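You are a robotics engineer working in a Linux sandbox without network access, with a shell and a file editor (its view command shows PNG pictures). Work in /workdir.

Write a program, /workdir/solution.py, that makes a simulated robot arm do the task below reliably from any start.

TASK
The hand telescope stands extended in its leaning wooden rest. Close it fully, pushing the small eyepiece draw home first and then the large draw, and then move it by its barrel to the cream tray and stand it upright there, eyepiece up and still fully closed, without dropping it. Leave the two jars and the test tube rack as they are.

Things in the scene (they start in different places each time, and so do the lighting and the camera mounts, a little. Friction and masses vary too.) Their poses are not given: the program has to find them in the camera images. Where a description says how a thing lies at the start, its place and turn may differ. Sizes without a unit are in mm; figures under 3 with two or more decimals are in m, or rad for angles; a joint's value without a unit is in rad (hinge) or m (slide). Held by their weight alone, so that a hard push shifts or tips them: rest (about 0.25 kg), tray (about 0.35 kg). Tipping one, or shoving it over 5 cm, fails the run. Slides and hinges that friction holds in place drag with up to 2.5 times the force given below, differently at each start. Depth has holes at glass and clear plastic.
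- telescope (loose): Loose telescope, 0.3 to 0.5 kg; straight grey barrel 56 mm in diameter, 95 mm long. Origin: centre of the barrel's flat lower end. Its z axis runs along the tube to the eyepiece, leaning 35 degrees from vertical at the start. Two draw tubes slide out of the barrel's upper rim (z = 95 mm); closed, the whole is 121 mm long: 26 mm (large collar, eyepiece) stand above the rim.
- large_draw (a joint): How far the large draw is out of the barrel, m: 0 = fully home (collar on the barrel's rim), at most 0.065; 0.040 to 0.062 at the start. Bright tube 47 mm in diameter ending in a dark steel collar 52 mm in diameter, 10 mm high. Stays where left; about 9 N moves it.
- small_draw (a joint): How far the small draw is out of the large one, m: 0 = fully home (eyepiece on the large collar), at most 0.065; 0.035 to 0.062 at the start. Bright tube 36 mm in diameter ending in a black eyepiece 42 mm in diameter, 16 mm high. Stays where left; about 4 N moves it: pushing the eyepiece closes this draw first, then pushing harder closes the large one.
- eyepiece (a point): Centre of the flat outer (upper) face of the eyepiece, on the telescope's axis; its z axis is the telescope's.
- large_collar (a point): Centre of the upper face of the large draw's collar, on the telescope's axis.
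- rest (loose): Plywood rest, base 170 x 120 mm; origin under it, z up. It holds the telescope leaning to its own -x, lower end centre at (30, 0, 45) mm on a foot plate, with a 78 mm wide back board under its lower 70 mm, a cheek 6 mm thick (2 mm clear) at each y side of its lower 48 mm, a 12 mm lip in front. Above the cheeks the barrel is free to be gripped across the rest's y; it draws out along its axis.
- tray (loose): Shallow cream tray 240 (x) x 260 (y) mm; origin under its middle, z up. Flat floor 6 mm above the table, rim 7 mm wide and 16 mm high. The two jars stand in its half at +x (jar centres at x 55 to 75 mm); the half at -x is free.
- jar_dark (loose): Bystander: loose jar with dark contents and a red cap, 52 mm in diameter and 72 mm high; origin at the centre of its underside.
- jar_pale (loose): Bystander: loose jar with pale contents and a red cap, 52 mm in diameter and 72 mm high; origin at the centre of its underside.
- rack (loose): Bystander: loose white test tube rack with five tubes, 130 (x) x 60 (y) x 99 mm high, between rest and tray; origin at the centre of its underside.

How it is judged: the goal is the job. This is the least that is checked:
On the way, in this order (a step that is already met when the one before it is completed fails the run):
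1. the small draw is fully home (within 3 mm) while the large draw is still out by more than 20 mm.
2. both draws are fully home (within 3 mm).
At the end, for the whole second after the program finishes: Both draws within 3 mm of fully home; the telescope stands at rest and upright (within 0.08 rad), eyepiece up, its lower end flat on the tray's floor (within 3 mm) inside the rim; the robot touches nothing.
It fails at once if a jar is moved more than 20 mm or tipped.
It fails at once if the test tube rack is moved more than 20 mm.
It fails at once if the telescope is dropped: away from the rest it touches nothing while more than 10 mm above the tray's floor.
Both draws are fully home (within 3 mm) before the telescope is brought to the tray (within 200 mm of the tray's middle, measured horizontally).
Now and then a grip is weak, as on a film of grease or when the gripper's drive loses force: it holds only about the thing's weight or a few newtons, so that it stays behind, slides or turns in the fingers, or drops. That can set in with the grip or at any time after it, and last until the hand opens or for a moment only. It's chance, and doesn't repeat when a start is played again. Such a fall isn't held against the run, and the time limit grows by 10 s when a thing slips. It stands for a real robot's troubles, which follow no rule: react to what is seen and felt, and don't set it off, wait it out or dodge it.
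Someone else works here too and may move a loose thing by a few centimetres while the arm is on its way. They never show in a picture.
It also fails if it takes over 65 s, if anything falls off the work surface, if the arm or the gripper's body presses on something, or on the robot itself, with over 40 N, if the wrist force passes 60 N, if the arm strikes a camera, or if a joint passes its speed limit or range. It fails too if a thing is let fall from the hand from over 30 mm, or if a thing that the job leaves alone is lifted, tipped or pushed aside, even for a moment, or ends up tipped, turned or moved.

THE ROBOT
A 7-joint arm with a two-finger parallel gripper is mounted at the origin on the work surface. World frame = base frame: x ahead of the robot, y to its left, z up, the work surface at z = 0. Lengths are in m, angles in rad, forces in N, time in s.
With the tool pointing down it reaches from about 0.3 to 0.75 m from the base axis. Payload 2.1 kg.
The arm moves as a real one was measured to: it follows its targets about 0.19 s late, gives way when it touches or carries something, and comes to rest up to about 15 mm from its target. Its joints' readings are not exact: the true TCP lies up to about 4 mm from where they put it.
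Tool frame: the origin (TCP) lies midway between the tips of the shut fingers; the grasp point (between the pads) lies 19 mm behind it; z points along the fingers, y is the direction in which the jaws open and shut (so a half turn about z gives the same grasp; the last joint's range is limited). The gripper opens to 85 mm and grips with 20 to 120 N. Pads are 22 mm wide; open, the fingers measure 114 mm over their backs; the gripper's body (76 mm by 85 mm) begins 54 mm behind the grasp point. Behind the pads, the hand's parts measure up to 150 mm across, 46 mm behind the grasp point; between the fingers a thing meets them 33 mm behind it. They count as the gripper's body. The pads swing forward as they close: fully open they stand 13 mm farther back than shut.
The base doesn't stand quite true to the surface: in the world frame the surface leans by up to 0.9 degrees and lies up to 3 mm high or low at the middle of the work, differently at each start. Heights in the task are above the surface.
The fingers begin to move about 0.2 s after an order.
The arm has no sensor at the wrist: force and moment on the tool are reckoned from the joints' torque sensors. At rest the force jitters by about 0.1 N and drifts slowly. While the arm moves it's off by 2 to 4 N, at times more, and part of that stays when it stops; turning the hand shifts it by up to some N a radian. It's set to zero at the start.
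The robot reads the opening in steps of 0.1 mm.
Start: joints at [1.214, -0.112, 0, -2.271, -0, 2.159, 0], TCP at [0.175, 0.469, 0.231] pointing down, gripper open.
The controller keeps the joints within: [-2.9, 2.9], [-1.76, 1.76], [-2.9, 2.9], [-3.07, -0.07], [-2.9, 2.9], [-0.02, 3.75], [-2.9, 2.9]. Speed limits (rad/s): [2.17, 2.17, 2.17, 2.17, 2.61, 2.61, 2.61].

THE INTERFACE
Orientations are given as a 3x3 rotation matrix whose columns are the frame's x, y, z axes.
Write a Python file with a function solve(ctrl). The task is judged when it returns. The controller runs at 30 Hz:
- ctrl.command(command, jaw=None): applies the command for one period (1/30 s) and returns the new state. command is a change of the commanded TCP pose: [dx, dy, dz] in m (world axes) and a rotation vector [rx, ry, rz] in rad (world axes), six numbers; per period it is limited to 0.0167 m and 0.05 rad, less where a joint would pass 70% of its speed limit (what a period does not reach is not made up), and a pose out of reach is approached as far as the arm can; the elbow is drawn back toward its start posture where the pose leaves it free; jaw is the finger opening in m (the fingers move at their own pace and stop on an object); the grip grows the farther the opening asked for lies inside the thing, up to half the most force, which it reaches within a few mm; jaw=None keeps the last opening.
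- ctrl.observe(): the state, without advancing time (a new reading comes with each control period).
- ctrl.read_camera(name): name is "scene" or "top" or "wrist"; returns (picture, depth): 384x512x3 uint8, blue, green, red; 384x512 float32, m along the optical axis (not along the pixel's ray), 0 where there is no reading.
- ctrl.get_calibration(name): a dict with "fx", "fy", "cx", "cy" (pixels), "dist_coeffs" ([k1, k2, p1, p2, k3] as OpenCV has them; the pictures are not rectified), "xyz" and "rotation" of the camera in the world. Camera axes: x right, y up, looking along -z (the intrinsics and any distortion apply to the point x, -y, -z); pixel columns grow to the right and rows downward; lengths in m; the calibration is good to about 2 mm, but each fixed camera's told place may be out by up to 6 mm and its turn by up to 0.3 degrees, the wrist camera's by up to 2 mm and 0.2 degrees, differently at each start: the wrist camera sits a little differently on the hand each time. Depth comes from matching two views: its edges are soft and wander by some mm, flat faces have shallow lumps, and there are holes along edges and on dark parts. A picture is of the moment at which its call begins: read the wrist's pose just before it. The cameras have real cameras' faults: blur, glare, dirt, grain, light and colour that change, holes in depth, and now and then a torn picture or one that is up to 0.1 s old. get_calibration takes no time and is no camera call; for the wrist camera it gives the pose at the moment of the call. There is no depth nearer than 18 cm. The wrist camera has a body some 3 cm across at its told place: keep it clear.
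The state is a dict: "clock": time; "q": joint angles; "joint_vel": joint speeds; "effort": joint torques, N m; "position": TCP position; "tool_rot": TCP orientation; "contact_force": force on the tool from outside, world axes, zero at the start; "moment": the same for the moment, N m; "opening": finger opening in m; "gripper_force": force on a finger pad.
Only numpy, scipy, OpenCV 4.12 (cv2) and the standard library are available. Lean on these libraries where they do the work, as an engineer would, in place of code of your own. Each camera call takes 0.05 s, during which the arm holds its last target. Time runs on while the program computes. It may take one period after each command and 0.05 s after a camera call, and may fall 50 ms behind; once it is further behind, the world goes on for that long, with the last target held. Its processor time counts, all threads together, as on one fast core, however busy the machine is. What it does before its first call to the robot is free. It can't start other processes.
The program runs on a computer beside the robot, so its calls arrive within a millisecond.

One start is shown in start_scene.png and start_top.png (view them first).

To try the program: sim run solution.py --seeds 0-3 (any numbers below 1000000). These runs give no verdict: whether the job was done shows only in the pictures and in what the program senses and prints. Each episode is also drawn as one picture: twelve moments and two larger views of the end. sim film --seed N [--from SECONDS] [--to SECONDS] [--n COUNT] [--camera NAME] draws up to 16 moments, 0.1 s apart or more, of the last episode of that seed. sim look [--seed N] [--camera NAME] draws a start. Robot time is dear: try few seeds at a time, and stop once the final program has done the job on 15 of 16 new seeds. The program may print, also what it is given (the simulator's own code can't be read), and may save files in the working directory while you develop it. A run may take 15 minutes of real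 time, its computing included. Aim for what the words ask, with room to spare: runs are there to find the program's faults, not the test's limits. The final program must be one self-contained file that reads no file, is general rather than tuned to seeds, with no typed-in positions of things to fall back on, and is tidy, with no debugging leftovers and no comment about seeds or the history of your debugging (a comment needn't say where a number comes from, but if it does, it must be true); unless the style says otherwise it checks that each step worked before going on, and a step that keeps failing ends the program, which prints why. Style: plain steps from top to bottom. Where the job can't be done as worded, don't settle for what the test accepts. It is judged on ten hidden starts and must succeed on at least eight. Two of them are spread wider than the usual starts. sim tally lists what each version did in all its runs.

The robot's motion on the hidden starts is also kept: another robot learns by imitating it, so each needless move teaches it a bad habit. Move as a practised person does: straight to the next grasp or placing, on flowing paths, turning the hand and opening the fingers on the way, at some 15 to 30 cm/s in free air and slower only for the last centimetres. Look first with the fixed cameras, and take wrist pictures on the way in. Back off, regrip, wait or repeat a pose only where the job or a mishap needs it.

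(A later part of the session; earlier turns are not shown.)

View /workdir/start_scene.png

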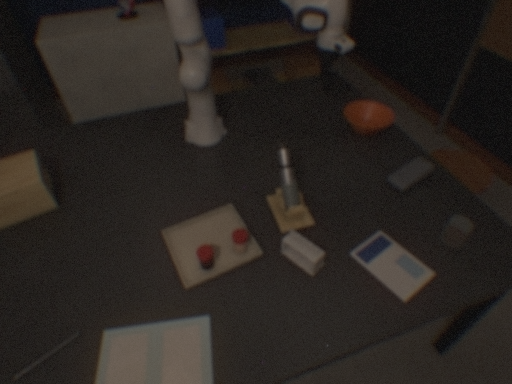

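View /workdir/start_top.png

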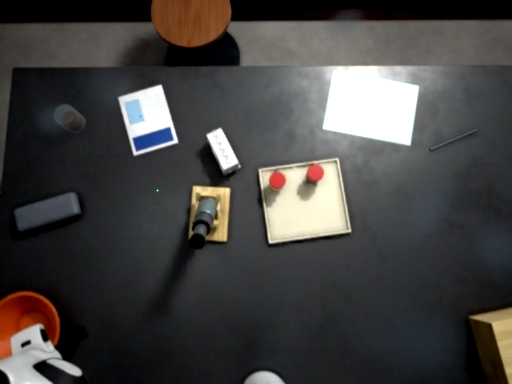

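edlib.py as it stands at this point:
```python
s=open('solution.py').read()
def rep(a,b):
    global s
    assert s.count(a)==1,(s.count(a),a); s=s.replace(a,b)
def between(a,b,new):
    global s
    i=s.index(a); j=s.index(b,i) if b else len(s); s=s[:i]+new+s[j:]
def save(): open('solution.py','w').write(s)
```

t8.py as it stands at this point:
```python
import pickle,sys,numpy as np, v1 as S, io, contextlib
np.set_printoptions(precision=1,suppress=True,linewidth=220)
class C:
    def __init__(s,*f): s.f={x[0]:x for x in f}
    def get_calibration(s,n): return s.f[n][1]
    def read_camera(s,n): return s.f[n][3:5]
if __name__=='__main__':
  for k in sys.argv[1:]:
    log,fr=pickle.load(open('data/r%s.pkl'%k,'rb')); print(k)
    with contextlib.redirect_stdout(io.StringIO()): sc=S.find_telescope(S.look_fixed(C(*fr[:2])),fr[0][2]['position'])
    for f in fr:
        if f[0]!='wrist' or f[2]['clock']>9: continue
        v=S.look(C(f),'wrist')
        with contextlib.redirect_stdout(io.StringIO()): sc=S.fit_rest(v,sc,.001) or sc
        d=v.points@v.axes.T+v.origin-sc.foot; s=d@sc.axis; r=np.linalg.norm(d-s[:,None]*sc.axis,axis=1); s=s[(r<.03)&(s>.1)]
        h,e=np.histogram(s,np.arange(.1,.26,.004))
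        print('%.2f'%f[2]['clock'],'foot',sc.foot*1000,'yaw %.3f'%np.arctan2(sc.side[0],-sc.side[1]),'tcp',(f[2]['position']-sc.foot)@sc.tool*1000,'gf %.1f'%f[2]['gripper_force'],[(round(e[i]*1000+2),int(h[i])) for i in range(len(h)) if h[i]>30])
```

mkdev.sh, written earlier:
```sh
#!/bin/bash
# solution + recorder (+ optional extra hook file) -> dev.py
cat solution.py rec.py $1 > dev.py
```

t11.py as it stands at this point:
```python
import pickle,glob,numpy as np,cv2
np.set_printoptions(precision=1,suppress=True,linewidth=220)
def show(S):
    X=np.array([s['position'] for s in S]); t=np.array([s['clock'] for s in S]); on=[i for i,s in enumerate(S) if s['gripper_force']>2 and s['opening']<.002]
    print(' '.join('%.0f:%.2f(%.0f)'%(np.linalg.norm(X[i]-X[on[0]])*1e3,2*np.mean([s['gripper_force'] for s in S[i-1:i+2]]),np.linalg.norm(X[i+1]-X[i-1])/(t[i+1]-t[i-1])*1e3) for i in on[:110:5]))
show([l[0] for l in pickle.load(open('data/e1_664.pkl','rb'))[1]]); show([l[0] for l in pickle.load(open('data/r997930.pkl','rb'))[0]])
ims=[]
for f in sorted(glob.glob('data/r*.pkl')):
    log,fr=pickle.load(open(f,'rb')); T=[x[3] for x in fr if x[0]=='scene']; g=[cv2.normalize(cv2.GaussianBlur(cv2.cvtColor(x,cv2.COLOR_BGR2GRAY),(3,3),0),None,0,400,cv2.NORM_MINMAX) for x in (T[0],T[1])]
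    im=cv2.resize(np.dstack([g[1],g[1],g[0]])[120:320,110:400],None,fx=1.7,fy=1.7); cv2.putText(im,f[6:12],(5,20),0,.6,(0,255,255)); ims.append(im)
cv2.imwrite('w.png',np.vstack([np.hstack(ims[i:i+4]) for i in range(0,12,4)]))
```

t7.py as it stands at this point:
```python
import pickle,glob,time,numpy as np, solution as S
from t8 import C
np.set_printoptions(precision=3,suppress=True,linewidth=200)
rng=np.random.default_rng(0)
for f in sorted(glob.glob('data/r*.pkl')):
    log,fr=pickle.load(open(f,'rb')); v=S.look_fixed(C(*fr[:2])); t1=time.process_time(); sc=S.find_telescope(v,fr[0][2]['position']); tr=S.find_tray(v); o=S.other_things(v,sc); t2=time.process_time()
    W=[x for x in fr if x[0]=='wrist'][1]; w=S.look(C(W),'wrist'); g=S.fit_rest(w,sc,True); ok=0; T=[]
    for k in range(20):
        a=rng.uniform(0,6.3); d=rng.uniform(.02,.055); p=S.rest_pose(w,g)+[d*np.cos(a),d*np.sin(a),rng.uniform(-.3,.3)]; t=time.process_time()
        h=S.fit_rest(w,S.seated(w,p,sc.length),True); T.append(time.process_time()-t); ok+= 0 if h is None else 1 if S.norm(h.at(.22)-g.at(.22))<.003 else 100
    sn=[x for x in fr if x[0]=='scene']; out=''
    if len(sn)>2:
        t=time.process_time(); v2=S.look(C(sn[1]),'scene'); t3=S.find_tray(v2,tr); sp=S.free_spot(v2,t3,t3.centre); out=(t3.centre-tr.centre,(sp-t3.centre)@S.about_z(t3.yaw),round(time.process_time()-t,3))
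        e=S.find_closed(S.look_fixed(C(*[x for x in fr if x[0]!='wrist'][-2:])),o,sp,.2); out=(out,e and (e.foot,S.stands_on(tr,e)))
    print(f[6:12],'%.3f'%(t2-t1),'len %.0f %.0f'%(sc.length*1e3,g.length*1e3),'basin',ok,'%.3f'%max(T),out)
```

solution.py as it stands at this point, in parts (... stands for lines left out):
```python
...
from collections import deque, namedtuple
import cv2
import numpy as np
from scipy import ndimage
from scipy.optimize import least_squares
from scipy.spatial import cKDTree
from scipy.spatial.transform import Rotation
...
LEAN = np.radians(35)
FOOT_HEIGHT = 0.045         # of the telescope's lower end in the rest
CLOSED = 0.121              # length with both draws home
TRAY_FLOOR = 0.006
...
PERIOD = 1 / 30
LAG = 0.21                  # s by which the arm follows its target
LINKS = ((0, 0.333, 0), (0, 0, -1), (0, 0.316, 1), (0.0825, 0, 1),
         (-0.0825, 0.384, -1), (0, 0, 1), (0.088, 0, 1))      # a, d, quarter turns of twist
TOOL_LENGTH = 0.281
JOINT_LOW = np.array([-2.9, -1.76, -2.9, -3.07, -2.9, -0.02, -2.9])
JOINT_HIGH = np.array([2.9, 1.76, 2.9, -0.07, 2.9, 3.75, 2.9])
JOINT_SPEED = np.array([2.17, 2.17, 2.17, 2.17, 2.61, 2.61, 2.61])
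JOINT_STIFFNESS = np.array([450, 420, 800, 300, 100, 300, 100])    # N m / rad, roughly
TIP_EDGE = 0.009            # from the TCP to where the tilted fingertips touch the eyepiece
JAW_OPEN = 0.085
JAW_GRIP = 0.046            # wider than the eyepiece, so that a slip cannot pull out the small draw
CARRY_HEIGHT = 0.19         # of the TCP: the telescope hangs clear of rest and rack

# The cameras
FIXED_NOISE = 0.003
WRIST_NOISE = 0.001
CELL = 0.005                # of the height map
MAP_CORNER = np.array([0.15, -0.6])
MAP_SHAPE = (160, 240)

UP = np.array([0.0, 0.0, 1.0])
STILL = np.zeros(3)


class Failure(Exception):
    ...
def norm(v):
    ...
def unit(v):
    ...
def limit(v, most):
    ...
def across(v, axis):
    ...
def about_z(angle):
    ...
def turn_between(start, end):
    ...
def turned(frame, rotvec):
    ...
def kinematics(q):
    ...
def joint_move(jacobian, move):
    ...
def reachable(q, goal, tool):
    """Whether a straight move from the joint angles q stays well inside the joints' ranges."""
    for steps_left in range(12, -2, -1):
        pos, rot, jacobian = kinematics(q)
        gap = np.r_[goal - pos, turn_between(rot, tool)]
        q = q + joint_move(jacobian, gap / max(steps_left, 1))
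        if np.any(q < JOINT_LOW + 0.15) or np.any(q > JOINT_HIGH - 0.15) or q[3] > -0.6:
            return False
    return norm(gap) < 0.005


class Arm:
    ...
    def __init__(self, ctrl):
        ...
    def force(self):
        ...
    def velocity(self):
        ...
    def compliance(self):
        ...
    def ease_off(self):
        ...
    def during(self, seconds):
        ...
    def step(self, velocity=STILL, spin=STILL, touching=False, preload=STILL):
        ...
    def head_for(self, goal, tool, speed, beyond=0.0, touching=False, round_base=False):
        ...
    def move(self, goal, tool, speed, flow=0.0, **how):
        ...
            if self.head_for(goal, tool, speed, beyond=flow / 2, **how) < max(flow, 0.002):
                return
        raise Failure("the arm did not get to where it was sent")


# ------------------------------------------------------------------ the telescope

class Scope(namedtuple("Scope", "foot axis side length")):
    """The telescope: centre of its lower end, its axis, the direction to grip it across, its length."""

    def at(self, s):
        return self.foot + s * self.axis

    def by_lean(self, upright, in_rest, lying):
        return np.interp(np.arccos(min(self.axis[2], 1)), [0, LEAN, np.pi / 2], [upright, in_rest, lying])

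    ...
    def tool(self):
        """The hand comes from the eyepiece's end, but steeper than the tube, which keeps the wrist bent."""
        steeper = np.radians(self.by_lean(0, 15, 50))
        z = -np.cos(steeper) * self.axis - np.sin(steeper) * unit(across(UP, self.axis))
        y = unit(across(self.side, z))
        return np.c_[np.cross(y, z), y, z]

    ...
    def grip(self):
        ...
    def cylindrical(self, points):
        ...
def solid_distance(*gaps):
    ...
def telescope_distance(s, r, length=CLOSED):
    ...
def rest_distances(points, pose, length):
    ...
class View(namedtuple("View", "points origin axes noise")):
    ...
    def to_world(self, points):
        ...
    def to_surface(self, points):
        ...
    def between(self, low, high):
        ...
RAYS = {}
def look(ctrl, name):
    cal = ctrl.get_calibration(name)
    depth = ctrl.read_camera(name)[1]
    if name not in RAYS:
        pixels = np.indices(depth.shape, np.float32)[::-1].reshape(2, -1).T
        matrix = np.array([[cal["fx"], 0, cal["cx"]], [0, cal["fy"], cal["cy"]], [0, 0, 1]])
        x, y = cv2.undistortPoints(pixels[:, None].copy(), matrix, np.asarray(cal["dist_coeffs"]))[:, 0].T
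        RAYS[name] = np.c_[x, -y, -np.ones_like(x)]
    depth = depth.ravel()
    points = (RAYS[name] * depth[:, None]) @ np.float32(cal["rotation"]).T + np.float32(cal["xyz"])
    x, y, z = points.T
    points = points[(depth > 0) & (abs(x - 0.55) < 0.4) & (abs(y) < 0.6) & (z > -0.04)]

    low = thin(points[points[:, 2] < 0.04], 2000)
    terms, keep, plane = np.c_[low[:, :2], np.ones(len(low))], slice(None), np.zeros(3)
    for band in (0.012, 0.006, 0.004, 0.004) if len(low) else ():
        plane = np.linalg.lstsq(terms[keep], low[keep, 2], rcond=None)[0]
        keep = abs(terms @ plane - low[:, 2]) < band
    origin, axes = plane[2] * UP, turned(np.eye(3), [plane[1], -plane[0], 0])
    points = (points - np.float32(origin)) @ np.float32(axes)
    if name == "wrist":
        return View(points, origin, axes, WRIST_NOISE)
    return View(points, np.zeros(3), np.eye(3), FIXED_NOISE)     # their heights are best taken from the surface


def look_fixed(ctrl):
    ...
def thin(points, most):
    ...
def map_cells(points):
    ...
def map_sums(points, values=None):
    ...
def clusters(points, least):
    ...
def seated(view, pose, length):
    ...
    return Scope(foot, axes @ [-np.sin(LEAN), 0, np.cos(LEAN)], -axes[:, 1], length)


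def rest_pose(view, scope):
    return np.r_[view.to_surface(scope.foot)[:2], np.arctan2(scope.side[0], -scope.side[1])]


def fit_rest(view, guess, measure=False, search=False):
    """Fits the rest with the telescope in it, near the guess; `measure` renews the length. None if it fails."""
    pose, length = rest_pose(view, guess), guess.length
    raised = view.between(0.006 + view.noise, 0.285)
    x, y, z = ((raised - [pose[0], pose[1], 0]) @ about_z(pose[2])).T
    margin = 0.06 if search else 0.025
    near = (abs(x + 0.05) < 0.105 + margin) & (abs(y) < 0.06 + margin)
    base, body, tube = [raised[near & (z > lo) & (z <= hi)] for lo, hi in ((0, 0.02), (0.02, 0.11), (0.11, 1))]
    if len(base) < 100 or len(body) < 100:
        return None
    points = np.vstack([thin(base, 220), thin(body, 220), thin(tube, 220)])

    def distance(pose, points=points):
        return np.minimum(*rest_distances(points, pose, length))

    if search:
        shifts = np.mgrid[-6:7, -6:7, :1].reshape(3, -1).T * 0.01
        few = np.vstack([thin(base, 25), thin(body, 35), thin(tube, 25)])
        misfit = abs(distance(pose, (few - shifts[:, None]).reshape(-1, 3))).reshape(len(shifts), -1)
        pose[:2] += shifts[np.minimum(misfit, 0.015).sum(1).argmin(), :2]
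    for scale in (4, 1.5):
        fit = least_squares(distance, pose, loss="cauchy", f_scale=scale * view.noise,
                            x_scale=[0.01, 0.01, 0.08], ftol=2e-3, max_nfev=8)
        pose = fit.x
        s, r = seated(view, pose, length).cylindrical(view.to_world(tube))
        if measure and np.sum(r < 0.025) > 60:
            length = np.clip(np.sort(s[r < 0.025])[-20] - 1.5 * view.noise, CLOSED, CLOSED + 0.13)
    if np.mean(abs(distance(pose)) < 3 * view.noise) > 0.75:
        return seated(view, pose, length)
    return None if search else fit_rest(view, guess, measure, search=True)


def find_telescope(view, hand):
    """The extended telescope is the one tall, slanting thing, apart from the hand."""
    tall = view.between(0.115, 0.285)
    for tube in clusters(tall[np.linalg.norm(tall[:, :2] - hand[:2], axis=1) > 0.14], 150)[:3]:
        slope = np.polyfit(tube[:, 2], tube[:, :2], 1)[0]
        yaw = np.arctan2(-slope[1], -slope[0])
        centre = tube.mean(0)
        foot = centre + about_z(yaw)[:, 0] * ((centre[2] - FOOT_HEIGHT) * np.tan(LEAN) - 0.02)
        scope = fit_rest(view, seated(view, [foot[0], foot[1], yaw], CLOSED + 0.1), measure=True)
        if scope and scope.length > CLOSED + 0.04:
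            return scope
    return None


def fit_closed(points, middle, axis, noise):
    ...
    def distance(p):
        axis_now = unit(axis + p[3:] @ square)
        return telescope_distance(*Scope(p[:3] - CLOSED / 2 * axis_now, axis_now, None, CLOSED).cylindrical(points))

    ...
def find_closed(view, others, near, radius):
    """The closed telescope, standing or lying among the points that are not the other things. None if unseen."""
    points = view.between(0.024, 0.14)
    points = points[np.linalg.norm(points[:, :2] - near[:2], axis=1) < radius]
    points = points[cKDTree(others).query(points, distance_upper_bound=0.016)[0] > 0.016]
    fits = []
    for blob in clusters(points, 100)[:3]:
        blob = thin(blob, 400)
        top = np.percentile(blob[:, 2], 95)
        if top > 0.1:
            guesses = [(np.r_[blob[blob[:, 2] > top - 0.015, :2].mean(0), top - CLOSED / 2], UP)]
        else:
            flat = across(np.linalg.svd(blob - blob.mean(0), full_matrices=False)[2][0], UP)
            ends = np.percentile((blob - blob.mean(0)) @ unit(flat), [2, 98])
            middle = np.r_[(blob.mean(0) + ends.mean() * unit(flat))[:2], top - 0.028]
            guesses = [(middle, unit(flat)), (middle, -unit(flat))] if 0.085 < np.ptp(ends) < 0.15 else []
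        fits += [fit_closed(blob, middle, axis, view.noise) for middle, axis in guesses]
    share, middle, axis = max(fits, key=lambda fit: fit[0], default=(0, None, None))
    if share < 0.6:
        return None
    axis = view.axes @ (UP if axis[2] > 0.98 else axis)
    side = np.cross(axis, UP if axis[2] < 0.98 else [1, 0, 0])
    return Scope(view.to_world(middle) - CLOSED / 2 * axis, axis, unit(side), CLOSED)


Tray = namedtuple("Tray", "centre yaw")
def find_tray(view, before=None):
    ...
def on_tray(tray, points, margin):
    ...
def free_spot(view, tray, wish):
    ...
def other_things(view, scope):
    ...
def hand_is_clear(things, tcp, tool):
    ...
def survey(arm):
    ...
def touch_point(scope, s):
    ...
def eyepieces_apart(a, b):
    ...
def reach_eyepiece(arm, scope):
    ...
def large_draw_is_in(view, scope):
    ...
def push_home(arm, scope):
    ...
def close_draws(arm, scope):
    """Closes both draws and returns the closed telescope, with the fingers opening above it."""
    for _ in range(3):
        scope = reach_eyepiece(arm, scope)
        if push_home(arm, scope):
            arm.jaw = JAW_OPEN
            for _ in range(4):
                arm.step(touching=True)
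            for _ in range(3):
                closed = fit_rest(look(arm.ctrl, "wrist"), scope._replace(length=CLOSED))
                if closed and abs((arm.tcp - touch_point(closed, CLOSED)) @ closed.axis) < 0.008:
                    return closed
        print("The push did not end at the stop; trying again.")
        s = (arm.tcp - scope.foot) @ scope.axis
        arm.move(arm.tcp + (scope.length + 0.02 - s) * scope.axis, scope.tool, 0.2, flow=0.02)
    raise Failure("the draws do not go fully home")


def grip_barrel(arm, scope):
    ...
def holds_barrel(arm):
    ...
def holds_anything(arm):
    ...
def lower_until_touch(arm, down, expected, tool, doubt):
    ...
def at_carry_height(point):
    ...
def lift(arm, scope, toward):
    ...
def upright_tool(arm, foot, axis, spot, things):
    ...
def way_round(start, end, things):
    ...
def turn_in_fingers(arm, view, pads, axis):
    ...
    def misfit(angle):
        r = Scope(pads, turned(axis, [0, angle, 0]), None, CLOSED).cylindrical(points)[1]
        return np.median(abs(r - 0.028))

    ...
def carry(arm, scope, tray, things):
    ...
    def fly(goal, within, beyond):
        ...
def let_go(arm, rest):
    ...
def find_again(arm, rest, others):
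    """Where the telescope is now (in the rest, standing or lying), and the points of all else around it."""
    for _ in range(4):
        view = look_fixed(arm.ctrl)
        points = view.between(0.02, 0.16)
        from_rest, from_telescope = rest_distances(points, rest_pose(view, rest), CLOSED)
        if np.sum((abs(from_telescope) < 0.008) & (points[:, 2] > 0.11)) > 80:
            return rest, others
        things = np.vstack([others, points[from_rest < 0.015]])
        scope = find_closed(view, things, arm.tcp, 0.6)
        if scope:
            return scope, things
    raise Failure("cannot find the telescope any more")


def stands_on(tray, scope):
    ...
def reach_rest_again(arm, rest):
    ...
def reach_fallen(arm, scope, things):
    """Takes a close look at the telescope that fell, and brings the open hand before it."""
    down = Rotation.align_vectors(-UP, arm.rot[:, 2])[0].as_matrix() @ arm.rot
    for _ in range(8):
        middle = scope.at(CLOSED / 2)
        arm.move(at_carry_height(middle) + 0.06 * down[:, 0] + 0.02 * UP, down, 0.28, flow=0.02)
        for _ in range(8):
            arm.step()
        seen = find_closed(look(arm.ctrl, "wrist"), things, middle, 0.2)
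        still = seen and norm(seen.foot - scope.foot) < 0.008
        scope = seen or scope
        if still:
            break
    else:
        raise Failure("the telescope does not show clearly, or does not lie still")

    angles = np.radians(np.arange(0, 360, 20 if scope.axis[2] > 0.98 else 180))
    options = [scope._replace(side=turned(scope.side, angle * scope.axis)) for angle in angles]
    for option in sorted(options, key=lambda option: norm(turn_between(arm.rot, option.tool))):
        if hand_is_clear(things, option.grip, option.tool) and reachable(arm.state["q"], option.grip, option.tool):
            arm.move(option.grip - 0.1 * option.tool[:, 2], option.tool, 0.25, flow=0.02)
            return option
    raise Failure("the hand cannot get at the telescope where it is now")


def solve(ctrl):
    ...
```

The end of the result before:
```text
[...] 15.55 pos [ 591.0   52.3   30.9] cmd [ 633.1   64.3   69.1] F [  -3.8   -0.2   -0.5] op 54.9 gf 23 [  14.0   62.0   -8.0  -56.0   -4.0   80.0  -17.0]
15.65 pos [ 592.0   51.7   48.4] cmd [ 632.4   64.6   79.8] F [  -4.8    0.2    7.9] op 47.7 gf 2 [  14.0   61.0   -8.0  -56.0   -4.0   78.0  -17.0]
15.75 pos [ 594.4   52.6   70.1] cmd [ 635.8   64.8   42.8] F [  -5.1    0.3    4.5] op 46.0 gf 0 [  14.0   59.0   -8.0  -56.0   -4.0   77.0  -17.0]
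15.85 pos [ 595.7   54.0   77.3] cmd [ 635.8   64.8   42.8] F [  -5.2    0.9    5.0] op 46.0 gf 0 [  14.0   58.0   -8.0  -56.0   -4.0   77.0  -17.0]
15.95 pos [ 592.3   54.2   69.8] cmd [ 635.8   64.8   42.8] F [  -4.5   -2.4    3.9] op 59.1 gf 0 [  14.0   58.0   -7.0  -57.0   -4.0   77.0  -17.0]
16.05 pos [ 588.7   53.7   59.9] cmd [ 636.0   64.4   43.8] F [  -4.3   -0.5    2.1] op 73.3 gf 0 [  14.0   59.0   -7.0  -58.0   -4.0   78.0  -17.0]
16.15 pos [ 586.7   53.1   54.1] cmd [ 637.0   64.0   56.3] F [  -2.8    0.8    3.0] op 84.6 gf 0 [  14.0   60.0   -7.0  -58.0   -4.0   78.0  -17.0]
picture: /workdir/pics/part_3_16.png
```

```bash
cd /workdir; python3 - <<'E'
from edlib import *
rep('''class Scope(namedtuple("Scope", "foot axis side length")):
    """The telescope: centre of its lower end, its axis, the direction to grip it across, its length."""
''','''class Scope(namedtuple("Scope", "foot axis side length slant", defaults=(None, CLOSED, 50))):
    """The telescope: centre of its lower end, its axis, the direction to grip it across, its length,
    and the degrees between hand and axis should it have to be picked up lying."""
''')
rep("self.by_lean(0, 15, 50)","self.by_lean(0, 15, self.slant)")
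s2=open('solution.py').read()
rep("Scope(p[:3] - CLOSED / 2 * axis_now, axis_now, None, CLOSED)","Scope(p[:3] - CLOSED / 2 * axis_now, axis_now)")
rep("Scope(pads, turned(axis, [0, angle, 0]), None, CLOSED)","Scope(pads, turned(axis, [0, angle, 0]))")
rep("axis, unit(side), CLOSED)","axis, unit(side))")
rep("or q[3] > -0.6:","or q[3] > STRAIGHTEST_ELBOW:")
rep("JOINT_SPEED =","STRAIGHTEST_ELBOW = -0.8\nJOINT_SPEED =")
rep("np.array([0.15, -0.6])","np.array([0.1, -0.7])")
rep("(160, 240)","(180, 280)")
rep("(abs(x - 0.55) < 0.4) & (abs(y) < 0.6)","(x > 0.15) & (x < 1.0) & (abs(y) < 0.7)")
between('def fit_rest(','def find_telescope','''def fit_rest(view, guess, measure=False, search=False):
    """Fits the rest with the telescope in it, near the guess; `measure` renews the length. None if it fails."""
    pose, length = rest_pose(view, guess), guess.length
    raised = view.between(0.006 + view.noise, 0.285)

    def points_near(margin, most):
        """Equal samples of the base, of what stands on it and of the tube above."""
        x, y, z = ((raised - [pose[0], pose[1], 0]) @ about_z(pose[2])).T
        near = (abs(x + 0.05) < 0.105 + margin) & (abs(y) < 0.06 + margin)
        return [thin(raised[near & (z > lo) & (z <= hi)], most) for lo, hi in ((0, 0.02), (0.02, 0.11), (0.11, 1))]

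    def distance(trial, points):
        return np.minimum(*rest_distances(points, trial, length))

    if search:
        shifts = np.mgrid[-7:8, -7:8, :1].reshape(3, -1).T * 0.01
        shifted = np.vstack(points_near(0.07, 32)) - shifts[:, None]
        misfit = abs(distance(pose, shifted.reshape(-1, 3))).reshape(shifted.shape[:2])
        pose[:2] += shifts[np.minimum(misfit, 0.015).sum(1).argmin(), :2]
    for scale, margin in ((4, 0.025), (1.5, 0.012)):
        base, body, tube = points_near(margin, 220)
        points = np.vstack([base, body, tube])
        if min(len(base), len(body)) < 100:
            break
        pose = least_squares(distance, pose, args=(points,), loss="cauchy", f_scale=scale * view.noise,
                             x_scale=[0.01, 0.01, 0.08], ftol=2e-3, max_nfev=8).x
        s, r = seated(view, pose, length).cylindrical(view.to_world(tube))
        if measure and np.sum(r < 0.025) > 40:
            length = np.clip(np.sort(s[r < 0.025])[-6] - 1.5 * view.noise, CLOSED, CLOSED + 0.13)
    else:
        if np.mean(abs(distance(pose, points)) < 3 * view.noise) > 0.78:
            return seated(view, pose, length)
    return None if search else fit_rest(view, guess, measure, search=True)


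''')
rep('''    for _ in range(4):
        view = look_fixed(arm.ctrl)
        points =''','''    for _ in range(10):
        view = look_fixed(arm.ctrl)
        points =''')
rep("still = seen and norm(seen.foot - scope.foot) < 0.008","still = seen and norm(seen.foot - scope.foot) < 0.008")
between("    options = [scope._replace(side=","    raise Failure(\"the hand cannot get at",'''    for slant in (50, 65):
        options = [scope._replace(side=turned(scope.side, angle * scope.axis), slant=slant) for angle in angles]
        for option in sorted(options, key=lambda option: norm(turn_between(arm.rot, option.tool))):
            grip, tool = option.grip, option.tool
            before = grip - 0.1 * tool[:, 2]
            if hand_is_clear(things, grip, tool) and all(reachable(arm.state["q"], p, tool) for p in (before, grip)):
                arm.move(before, tool, 0.25, flow=0.02)
                return option
''')
save()
E
cat > t19.py <<'E'
import pickle,glob,time,numpy as np, solution as S
from t8 import C
np.set_printoptions(precision=1,suppress=True,linewidth=200)
rng=np.random.default_rng(0)
for f in sorted(glob.glob('data/r*.pkl')+glob.glob('old/r*.pkl')):
    log,fr=pickle.load(open(f,'rb')); v=S.look_fixed(C(*fr[:2])); sc=S.find_telescope(v,fr[0][2]['position']); tr=S.find_tray(v)
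    W=[x for x in fr if x[0]=='wrist']; w=S.look(C(W[1]),'wrist'); g=S.fit_rest(w,sc,True); ok=[0,0,0]; T=[]
    for k in range(20):
        a=rng.uniform(0,6.3); d=rng.uniform(.015,.065); p=S.rest_pose(w,g)+[d*np.cos(a),d*np.sin(a),rng.uniform(-.3,.3)]; t=time.process_time()
        h=S.fit_rest(w,S.seated(w,p,sc.length),True); T.append(time.process_time()-t); ok[1 if h is None else 0 if S.norm(h.at(.22)-g.at(.22))<.003 else 2]+=1
    last=S.look_fixed(C(*[x for x in fr if x[0]!='wrist'][-2:])); e=S.fit_rest(last,sc._replace(length=.121)); t2=S.find_tray(last)
    print(f,'len %.0f %.0f'%(sc.length*1e3,g.length*1e3),'ok/none/wrong',ok,'%.3f'%max(T),'wrist-fixed',(g.foot-sc.foot)[:2]*1e3,'rest end-start',e and (e.foot-sc.foot)[:2]*1e3,'tray',t2 and (t2.centre-tr.centre)[:2]*1e3)
E
OMP_NUM_THREADS=1 python3 t19.py
```

```text
data/r022763.pkl len 217 217 ok/none/wrong [19, 0, 1] 0.050 wrist-fixed [ 1.6 -1.1] rest end-start [4.1 2. ] tray [-5.  0.]
data/r207472.pkl len 211 213 ok/none/wrong [18, 0, 2] 0.054 wrist-fixed [0.8 1.2] rest end-start [7.7 1.6] tray [0. 5.]
data/r538392.pkl len 229 231 ok/none/wrong [19, 0, 1] 0.046 wrist-fixed [ 0.8 -3.2] rest end-start [5.3 0.9] tray [-5.  0.]
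data/r598428.pkl len 240 243 ok/none/wrong [20, 0, 0] 0.046 wrist-fixed [-3.5 -3.3] rest end-start [ 3.9 -1.7] tray [0. 5.]
data/r611576.pkl len 228 229 ok/none/wrong [3, 0, 17] 0.033 wrist-fixed [ 0.1 -3.9] rest end-start [7.9 2. ] tray [5. 5.]
data/r722388.pkl len 210 212 ok/none/wrong [19, 0, 1] 0.041 wrist-fixed [ 0.1 -6.6] rest end-start [  3.5 -14.6] tray [0. 0.]
data/r801489.pkl len 237 240 ok/none/wrong [19, 0, 1] 0.039 wrist-fixed [-2.5 -6.3] rest end-start [ 4.7 -2.9] tray [-5.  0.]
data/r852740.pkl len 220 220 ok/none/wrong [19, 0, 1] 0.037 wrist-fixed [-0.1 -6.1] rest end-start [ 3.1 -2.1] tray [0. 0.]
data/r936282.pkl len 215 217 ok/none/wrong [14, 0, 6] 0.050 wrist-fixed [ -9.3 -12.4] rest end-start [  2.6 -11.9] tray [0. 0.]
data/r997930.pkl len 222 224 ok/none/wrong [16, 0, 4] 0.038 wrist-fixed [-1.6 -0. ] rest end-start [6.2 6.1] tray [-5.  0.]
old/r022763.pkl len 217 218 ok/none/wrong [20, 0, 0] 0.048 wrist-fixed [ 1.9 -0.9] rest end-start [-0.5  4.2] tray [ 0. -5.]
old/r114137.pkl len 231 234 ok/none/wrong [20, 0, 0] 0.044 wrist-fixed [-10.9 -17.8] rest end-start [25.4  8.7] tray [ 0. -5.]
old/r170243.pkl len 212 214 ok/none/wrong [20, 0, 0] 0.036 wrist-fixed [ 8.  -1.5] rest end-start None tray [0. 0.]
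old/r186873.pkl len 216 222 ok/none/wrong [19, 0, 1] 0.038 wrist-fixed [15.9  0.8] rest end-start [3.8 1. ] tray [0. 0.]
old/r207472.pkl len 211 212 ok/none/wrong [20, 0, 0] 0.045 wrist-fixed [-1.2  3.6] rest end-start [9.9 2.2] tray [0. 5.]
old/r231032.pkl len 232 236 ok/none/wrong [20, 0, 0] 0.034 wrist-fixed [ 1.6 -1.5] rest end-start [10.2  1.9] tray [0. 0.]
old/r565787.pkl len 210 213 ok/none/wrong [20, 0, 0] 0.026 wrist-fixed [1.6 0.1] rest end-start [3.5 1. ] tray [0. 0.]
old/r598428.pkl len 240 244 ok/none/wrong [20, 0, 0] 0.050 wrist-fixed [-0.7 -5.5] rest end-start [4.6 1.8] tray [-5.  0.]
old/r671899.pkl len 225 229 ok/none/wrong [20, 0, 0] 0.026 wrist-fixed [ 3.4 -4.7] rest end-start [ 4.4 -2.7] tray [0. 0.]
old/r722388.pkl len 210 212 ok/none/wrong [20, 0, 0] 0.048 wrist-fixed [-1.5 -4.5] rest end-start [21.9 -7.2] tray [-5.  0.]
old/r734555.pkl len 207 210 ok/none/wrong [18, 0, 2] 0.027 wrist-fixed [ 3.9 -1.5] rest end-start [4.5 0.5] tray [0. 0.]
old/r997930.pkl len 222 228 ok/none/wrong [20, 0, 0] 0.026 wrist-fixed [ 5.3 -1.4] rest end-start [8.  1.6] tray [-5.  0.]
```

```bash
cd /workdir; cat > t20.py <<'E'
import pickle,glob,numpy as np, solution as S
from t8 import C
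np.set_printoptions(precision=1,suppress=True,linewidth=200)
rng=np.random.default_rng(0)
for f in ['data/r611576.pkl','data/r936282.pkl','data/r997930.pkl']:
    log,fr=pickle.load(open(f,'rb')); v=S.look_fixed(C(*fr[:2])); sc=S.find_telescope(v,fr[0][2]['position'])
    W=[x for x in fr if x[0]=='wrist']; w=S.look(C(W[1]),'wrist'); g=S.fit_rest(w,sc,True); out=[]
    for k in range(20):
        a=rng.uniform(0,6.3); d=rng.uniform(.015,.065); p=S.rest_pose(w,g)+[d*np.cos(a),d*np.sin(a),rng.uniform(-.3,.3)]
        h=S.fit_rest(w,S.seated(w,p,sc.length),True); out.append('%.0f/%.0f'%(S.eyepieces_apart(g,h)*1e3,(h.length-g.length)*1e3))
    print(f,out)
np.set_printoptions(precision=4)
for eps in (.002,.005,.012):
  A=[];Y=[]
  for f in glob.glob('data/r*.pkl'):
    log,fr=pickle.load(open(f,'rb')); log=log[:400]; t=np.array([l[0]['clock'] for l in log]); Cc=fr[0][2]['position']+np.cumsum([l[1][:3] for l in log],0); z=np.zeros(7); Z=[]; Js=[]
    for s,c,_ in log:
        J=S.kinematics(s['q'])[2]; dq=S.joint_move(J,c); z+=(np.sign(dq)-z)*(1-np.exp(-abs(dq)/eps)); Z.append(z.copy()); Js.append(J[:3])
    for i in range(10,len(log)):
        s=log[i][0]; j=np.searchsorted(t,t[i]-.17); v=np.linalg.norm(Js[i]@s['joint_vel'])
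        if 1.5<s['gripper_force']<40 or v>.2: continue
        A.append(np.c_[Js[i]*Z[j],[0,0,float(s['gripper_force']>40)],np.eye(3)]); Y.append(Cc[j]-s['position'])
  A=np.vstack(A);Y=np.concatenate(Y); x=np.linalg.lstsq(A,Y,rcond=None)[0]; x0=np.linalg.lstsq(A[:,7:],Y,rcond=None)[0]
  print(eps,x,np.median(abs(Y-A[:,7:]@x0)),np.median(abs(Y-A@x)))
E
OMP_NUM_THREADS=1 python3 t20.py
```

```text
data/r611576.pkl ['1/1', '6/3', '5/1', '0/0', '0/0', '6/4', '1/0', '6/2', '5/1', '0/-0', '3/2', '6/3', '5/0', '5/2', '4/0', '0/-0', '5/2', '8/3', '0/0', '1/1']
data/r936282.pkl ['1/0', '1/0', '1/0', '1/1', '0/0', '1/0', '3/1', '1/0', '2/1', '1/0', '1/0', '6/2', '1/0', '3/2', '4/3', '1/0', '1/0', '3/2', '3/2', '1/1']
data/r997930.pkl ['0/-0', '0/0', '0/0', '0/-0', '1/1', '0/-0', '0/-0', '5/2', '0/-0', '0/-0', '5/4', '1/0', '2/1', '1/1', '4/2', '0/0', '4/3', '0/0', '0/0', '6/4']
0.002 [ 0.0004  0.0056  0.0021  0.0051  0.0034  0.0065  0.      0.0078  0.0044 -0.001   0.0019] 0.0032478785591771647 0.003013780096478319
0.005 [ 0.0007  0.0065  0.0025  0.0057  0.0042  0.0076  0.      0.008   0.0043 -0.001   0.0019] 0.0032478785591771647 0.002926020287095694
0.012 [ 0.0007  0.0079  0.0033  0.0068  0.0054  0.0088  0.      0.0083  0.0043 -0.001   0.002 ] 0.0032478785591771647 0.0028371479273297806
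```

```bash
cd /workdir; python3 - <<'E'
from edlib import *
rep('''        return np.minimum(*rest_distances(points, trial, length))

    if search:''','''        """A fourth number in the trial pose stands for the length."""
        return np.minimum(*rest_distances(points, trial, trial[3] if len(trial) > 3 else length))

    if search:''')
rep('''        pose = least_squares(distance, pose, args=(points,), loss="cauchy", f_scale=scale * view.noise,
                             x_scale=[0.01, 0.01, 0.08], ftol=2e-3, max_nfev=8).x
''','''        start = np.r_[pose, length] if measure else pose
        pose = least_squares(distance, start, args=(points,), loss="cauchy", f_scale=scale * view.noise,
                             x_scale=[0.01, 0.01, 0.08, 0.01][:len(start)], ftol=5e-4, max_nfev=12).x[:3]
''')
save()
E
OMP_NUM_THREADS=1 python3 t19.py | cut -c1-100
cat > hook2.py <<'E'

_cal=Rec.get_calibration
def _shifted(s,n):
    c=dict(_cal(s,n)); 
    if s.frames and not hasattr(s,'key'): s.key='%06d'%(int(abs(s.frames[0][1]['xyz']@[1e7,3e7,7e7]))%1000000)
    return c
# a pretended move of the telescope: findings are off until the fingertips are within a given distance
_fit=fit_rest; _M={}
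def fit_rest(view,guess,measure=False,search=False):
    if search: return _fit(view,guess,measure,search)
    r=_fit(view,guess,measure); A=_A[0]
    if r is None or _M.get('done'): return r
    if view.noise==WRIST_NOISE and (A.tcp-r.foot)@r.axis-r.length<.06: _M['done']=1; print('  MOVE at',A.clock); return r
    return r._replace(foot=r.foot+[.02,-.03,0])
_push=push_home
def push_home(arm,scope):
    r=_push(arm,scope)
    if 'p' not in _M: _M['p']=1; return False
    return r
E
echo "{'538392':(.55,.45,.0553),'611576':(.65,.3,.058),'852740':(2.9,.3,.058),'801489':(.55,.6,.0558)}" > plan.txt
./mkdev.sh hook_slip.py; sim run dev.py --seeds 13,15,16,12 | grep -v 'survey\|reach_eye\|push_home\|way_round'; ./mkdev.sh hook2.py;  sim run dev.py --seeds 14
```

```text
data/r022763.pkl len 217 218 ok/none/wrong [20, 0, 0] 0.037 wrist-fixed [ 1.1 -1.7] rest end-start [
data/r207472.pkl len 212 213 ok/none/wrong [20, 0, 0] 0.032 wrist-fixed [0.4 0.3] rest end-start [7.
data/r538392.pkl len 229 232 ok/none/wrong [20, 0, 0] 0.033 wrist-fixed [ 0.6 -4.5] rest end-start [
data/r598428.pkl len 241 245 ok/none/wrong [20, 0, 0] 0.059 wrist-fixed [-0.6 -5. ] rest end-start [
data/r611576.pkl len 228 234 ok/none/wrong [20, 0, 0] 0.036 wrist-fixed [ 6.5 -5.7] rest end-start [
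data/r722388.pkl len 211 213 ok/none/wrong [20, 0, 0] 0.035 wrist-fixed [-0.3 -5.5] rest end-start [
data/r801489.pkl len 238 242 ok/none/wrong [20, 0, 0] 0.063 wrist-fixed [-1.3 -5.3] rest end-start [
data/r852740.pkl len 221 221 ok/none/wrong [20, 0, 0] 0.033 wrist-fixed [-1. -6.] rest end-start [ 1
data/r936282.pkl len 216 221 ok/none/wrong [20, 0, 0] 0.029 wrist-fixed [-3.2 -9.7] rest end-start [
data/r997930.pkl len 223 229 ok/none/wrong [20, 0, 0] 0.032 wrist-fixed [ 3.1 -6.7] rest end-start [
old/r022763.pkl len 217 218 ok/none/wrong [20, 0, 0] 0.030 wrist-fixed [ 1.5 -1. ] rest end-start [-
old/r114137.pkl len 232 235 ok/none/wrong [20, 0, 0] 0.036 wrist-fixed [ -9.5 -17.8] rest end-start 
old/r170243.pkl len 212 215 ok/none/wrong [20, 0, 0] 0.033 wrist-fixed [ 8.3 -1.1] rest end-start No
old/r186873.pkl len 217 222 ok/none/wrong [20, 0, 0] 0.032 wrist-fixed [15.5  0.4] rest end-start [3
old/r207472.pkl len 212 213 ok/none/wrong [20, 0, 0] 0.026 wrist-fixed [-1.5  3. ] rest end-start [1
old/r231032.pkl len 232 236 ok/none/wrong [20, 0, 0] 0.032 wrist-fixed [ 1.8 -2.4] rest end-start [9
old/r565787.pkl len 210 214 ok/none/wrong [20, 0, 0] 0.029 wrist-fixed [ 1.8 -0.6] rest end-start [3
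old/r598428.pkl len 241 244 ok/none/wrong [20, 0, 0] 0.052 wrist-fixed [-1.2 -3.3] rest end-start [3
old/r671899.pkl len 225 230 ok/none/wrong [20, 0, 0] 0.046 wrist-fixed [ 3.7 -5.1] rest end-start [ 
old/r722388.pkl len 211 213 ok/none/wrong [20, 0, 0] 0.030 wrist-fixed [-1.5 -5.2] rest end-start [2
old/r734555.pkl len 208 211 ok/none/wrong [20, 0, 0] 0.037 wrist-fixed [ 3.7 -1.6] rest end-start [3
old/r997930.pkl len 223 229 ok/none/wrong [20, 0, 0] 0.039 wrist-fixed [ 5.2 -1.1] rest end-start [7
seed 13: ran (13.35 s)
  peaks (forces smoothed over 0.04 s; joint_speed as a share of its limit): {'wrist_N': 21.16, 'joint_speed': 0.36}
  printed:
    PLAN (0.55, 0.45, 0.0553)
      5.93 close_draws -> foot [ 609.9 -113.    47.3] axis [-0.53  0.2   0.82] yaw -0.369 len 121.0  tcp [539. -89. 143.] op 0.0 gf 0.4
      7.48 grip_barrel -> True  tcp [ 577. -100.   93.] op 54.7 gf 64.4
      8.05 lift -> True  tcp [558. -91. 127.] op 54.7 gf 64.4
      8.88 turn_in_fingers -> 0.0  tcp [501.  71. 196.] op 54.7 gf 65.4
      10.85 lower_until_touch -> None  tcp [489. 255.  67.] op 54.7 gf 66.1
      10.85 carry -> [537.5 272.5   6. ] -0.21  tcp [489. 255.  67.] op 54.7 gf 66.1
      11.95 find_closed -> foot [485.2 257.8   4.9] axis [0. 0. 1.] yaw 3.142 len 121.0  tcp [493. 255. 166.] op 84.9 gf 0.0
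      11.95 find_again -> foot [485.2 257.8   4.9] axis [0. 0. 1.] yaw 3.142 len 121.0 | (7336, 3)  tcp [493. 255. 166.] op 84.9 gf 0.0
    The telescope stands closed on the tray.
    key 538392
seed 15: ran (10.97 s, 0.11 s of it while the program computed)
  peaks (forces smoothed over 0.04 s; joint_speed as a share of its limit): {'wrist_N': 17.89, 'joint_speed': 0.37}
  printed:
    PLAN (0.65, 0.3, 0.058)
      5.19 close_draws -> foot [649.7 177.2  46.9] axis [-0.56  0.17  0.81] yaw -0.327 len 121.0  tcp [576. 201. 143.] op -0.0 gf 0.0
      6.74 grip_barrel -> True  tcp [615. 191.  93.] op 54.7 gf 65.0
      7.97 lower_until_touch -> None  tcp [600. 197. 122.] op 50.8 gf 61.3
      7.97 lift -> False  tcp [600. 197. 122.] op 50.8 gf 61.3
      7.97 carry -> [ 527.5 -212.5    6. ] -0.07  tcp [600. 197. 122.] op 50.8 gf 61.3
      8.94 find_again -> foot [649.7 177.2  46.9] axis [-0.56  0.17  0.81] yaw -0.327 len 121.0 | (5773, 3)  tcp [576. 208. 164.] op 84.9 gf 0.0
    The telescope is not standing on the tray; gripping it again.
    Stopped: the wrist camera does not find the rest again
    key 611576
seed 16: ran (13.68 s)
  peaks (forces smoothed over 0.04 s; joint_speed as a share of its limit): {'wrist_N': 17.89, 'joint_speed': 0.36}
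  printed:
    PLAN (2.9, 0.3, 0.058)
      6.17 close_draws -> foot [ 606.5 -218.6   51.1] axis [-0.57  0.04  0.82] yaw -0.062 len 121.0  tcp [ 530. -216.  148.] op 0.0 gf 0.0
      7.72 grip_barrel -> True  tcp [ 571. -217.   97.] op 54.7 gf 64.2
      8.25 lift -> True  tcp [ 554. -218.  126.] op 54.7 gf 64.3
      9.65 turn_in_fingers -> 0.0  tcp [472.  65. 188.] op 54.7 gf 64.2
      11.18 lower_until_touch -> None  tcp [446. 253.  83.] op 53.9 gf 64.2
      11.18 carry -> [487.5 297.5   6. ] 0.14  tcp [446. 253.  83.] op 53.9 gf 64.2
      12.28 find_closed -> foot [444.4 259.    4.1] axis [0. 0. 1.] yaw 3.142 len 121.0  tcp [449. 255. 180.] op 84.9 gf 0.0
      12.28 find_again -> foot [444.4 259.    4.1] axis [0. 0. 1.] yaw 3.142 len 121.0 | (7598, 3)  tcp [449. 255. 180.] op 84.9 gf 0.0
    The telescope stands closed on the tray.
    key 852740
seed 12: ran (14.37 s, 0.07 s of it while the program computed)
  peaks (forces smoothed over 0.04 s; joint_speed as a share of its limit): {'wrist_N': 18.1, 'joint_speed': 0.43}
  printed:
    PLAN (0.55, 0.6, 0.0558)
      5.90 large_draw_is_in -> False  tcp [ 578. -205.  166.] op -0.0 gf 4.8
      6.68 close_draws -> foot [ 675.5 -209.8   50.4] axis [-0.58  0.02  0.81] yaw -0.020 len 121.0  tcp [ 596. -208.  145.] op 0.0 gf 0.0
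      8.23 grip_barrel -> True  tcp [ 639. -209.   96.] op 54.7 gf 64.2
      8.80 lift -> True  tcp [ 618. -213.  131.] op 54.7 gf 64.4
      9.93 turn_in_fingers -> 0.0  tcp [479. -27. 189.] op 54.7 gf 65.6
      11.87 lower_until_touch -> None  tcp [442. 160.  64.] op 54.7 gf 66.3
      11.87 carry -> [492.5 172.5   6. ] -0.14  tcp [442. 160.  64.] op 54.7 gf 66.3
      12.97 find_closed -> foot [444.7 161.8   4.7] axis [0. 0. 1.] yaw 3.142 len 121.0  tcp [446. 160. 161.] op 84.9 gf 0.0
      12.97 find_again -> foot [444.7 161.8   4.7] axis [0. 0. 1.] yaw 3.142 len 121.0 | (7353, 3)  tcp [446. 160. 161.] op 84.9 gf 0.0
    The telescope stands closed on the tray.
    key 801489
seed 12 drawn, picture: /workdir/pics/film_48_12.png
seed 13 drawn, picture: /workdir/pics/film_48_13.png
seed 15 drawn, picture: /workdir/pics/film_48_15.png
seed 16 drawn, picture: /workdir/pics/film_48_16.png
4 run
seed 14: ran (20.24 s, 0.09 s of it while the program computed)
  peaks (forces smoothed over 0.04 s; joint_speed as a share of its limit): {'wrist_N': 17.68, 'joint_speed': 0.39}
  printed:
      0.00 survey -> foot [ 560.  -354.6   45. ] axis [-0.5  -0.28  0.82] yaw 0.504 len 215.8 | [522.5 312.5   6. ] 0.07 | (5889, 3)  tcp [174. 468. 229.] op 85.4 gf 0.0
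      MOVE at 4.4917
      5.58 reach_eyepiece -> foot [ 539.8 -334.4   44.8] axis [-0.51 -0.25  0.82] yaw 0.462 len 221.0  tcp [ 417. -393.  238.] op 0.0 gf 0.0
      7.94 push_home -> True  tcp [ 466. -358.  142.] op -0.0 gf 7.1
    The push did not end at the stop; trying again.
      10.34 reach_eyepiece -> foot [ 541.  -332.6   45.5] axis [-0.52 -0.24  0.82] yaw 0.452 len 122.2  tcp [ 464. -369.  160.] op 0.0 gf 0.0
      11.43 push_home -> True  tcp [ 469. -364.  142.] op -0.0 gf 6.2
      11.56 close_draws -> foot [ 541.9 -332.6   46.2] axis [-0.52 -0.23  0.82] yaw 0.432 len 121.0  tcp [ 469. -365.  143.] op 0.0 gf 0.0
      13.11 grip_barrel -> True  tcp [ 509. -351.   94.] op 54.7 gf 64.6
      13.68 lift -> True  tcp [ 489. -369.  125.] op 54.7 gf 64.5
      13.68 way_round -> []  tcp [ 489. -369.  125.] op 54.7 gf 64.5
      15.81 turn_in_fingers -> 0.0  tcp [466.  94. 192.] op 54.7 gf 64.5
      17.74 lower_until_touch -> None  tcp [476. 282.  64.] op 54.7 gf 65.3
      17.74 carry -> [522.5 312.5   6. ] 0.07  tcp [476. 282.  64.] op 54.7 gf 65.3
      18.84 find_closed -> foot [475.1 289.3   6.3] axis [0. 0. 1.] yaw 3.142 len 121.0  tcp [479. 284. 163.] op 84.9 gf 0.0
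      18.84 find_again -> foot [475.1 289.3   6.3] axis [0. 0. 1.] yaw 3.142 len 121.0 | (7834, 3)  tcp [479. 284. 163.] op 84.9 gf 0.0
    The telescope stands closed on the tray.
    key 936282
seed 14 drawn, picture: /workdir/pics/film_49_14.png
1 run
```

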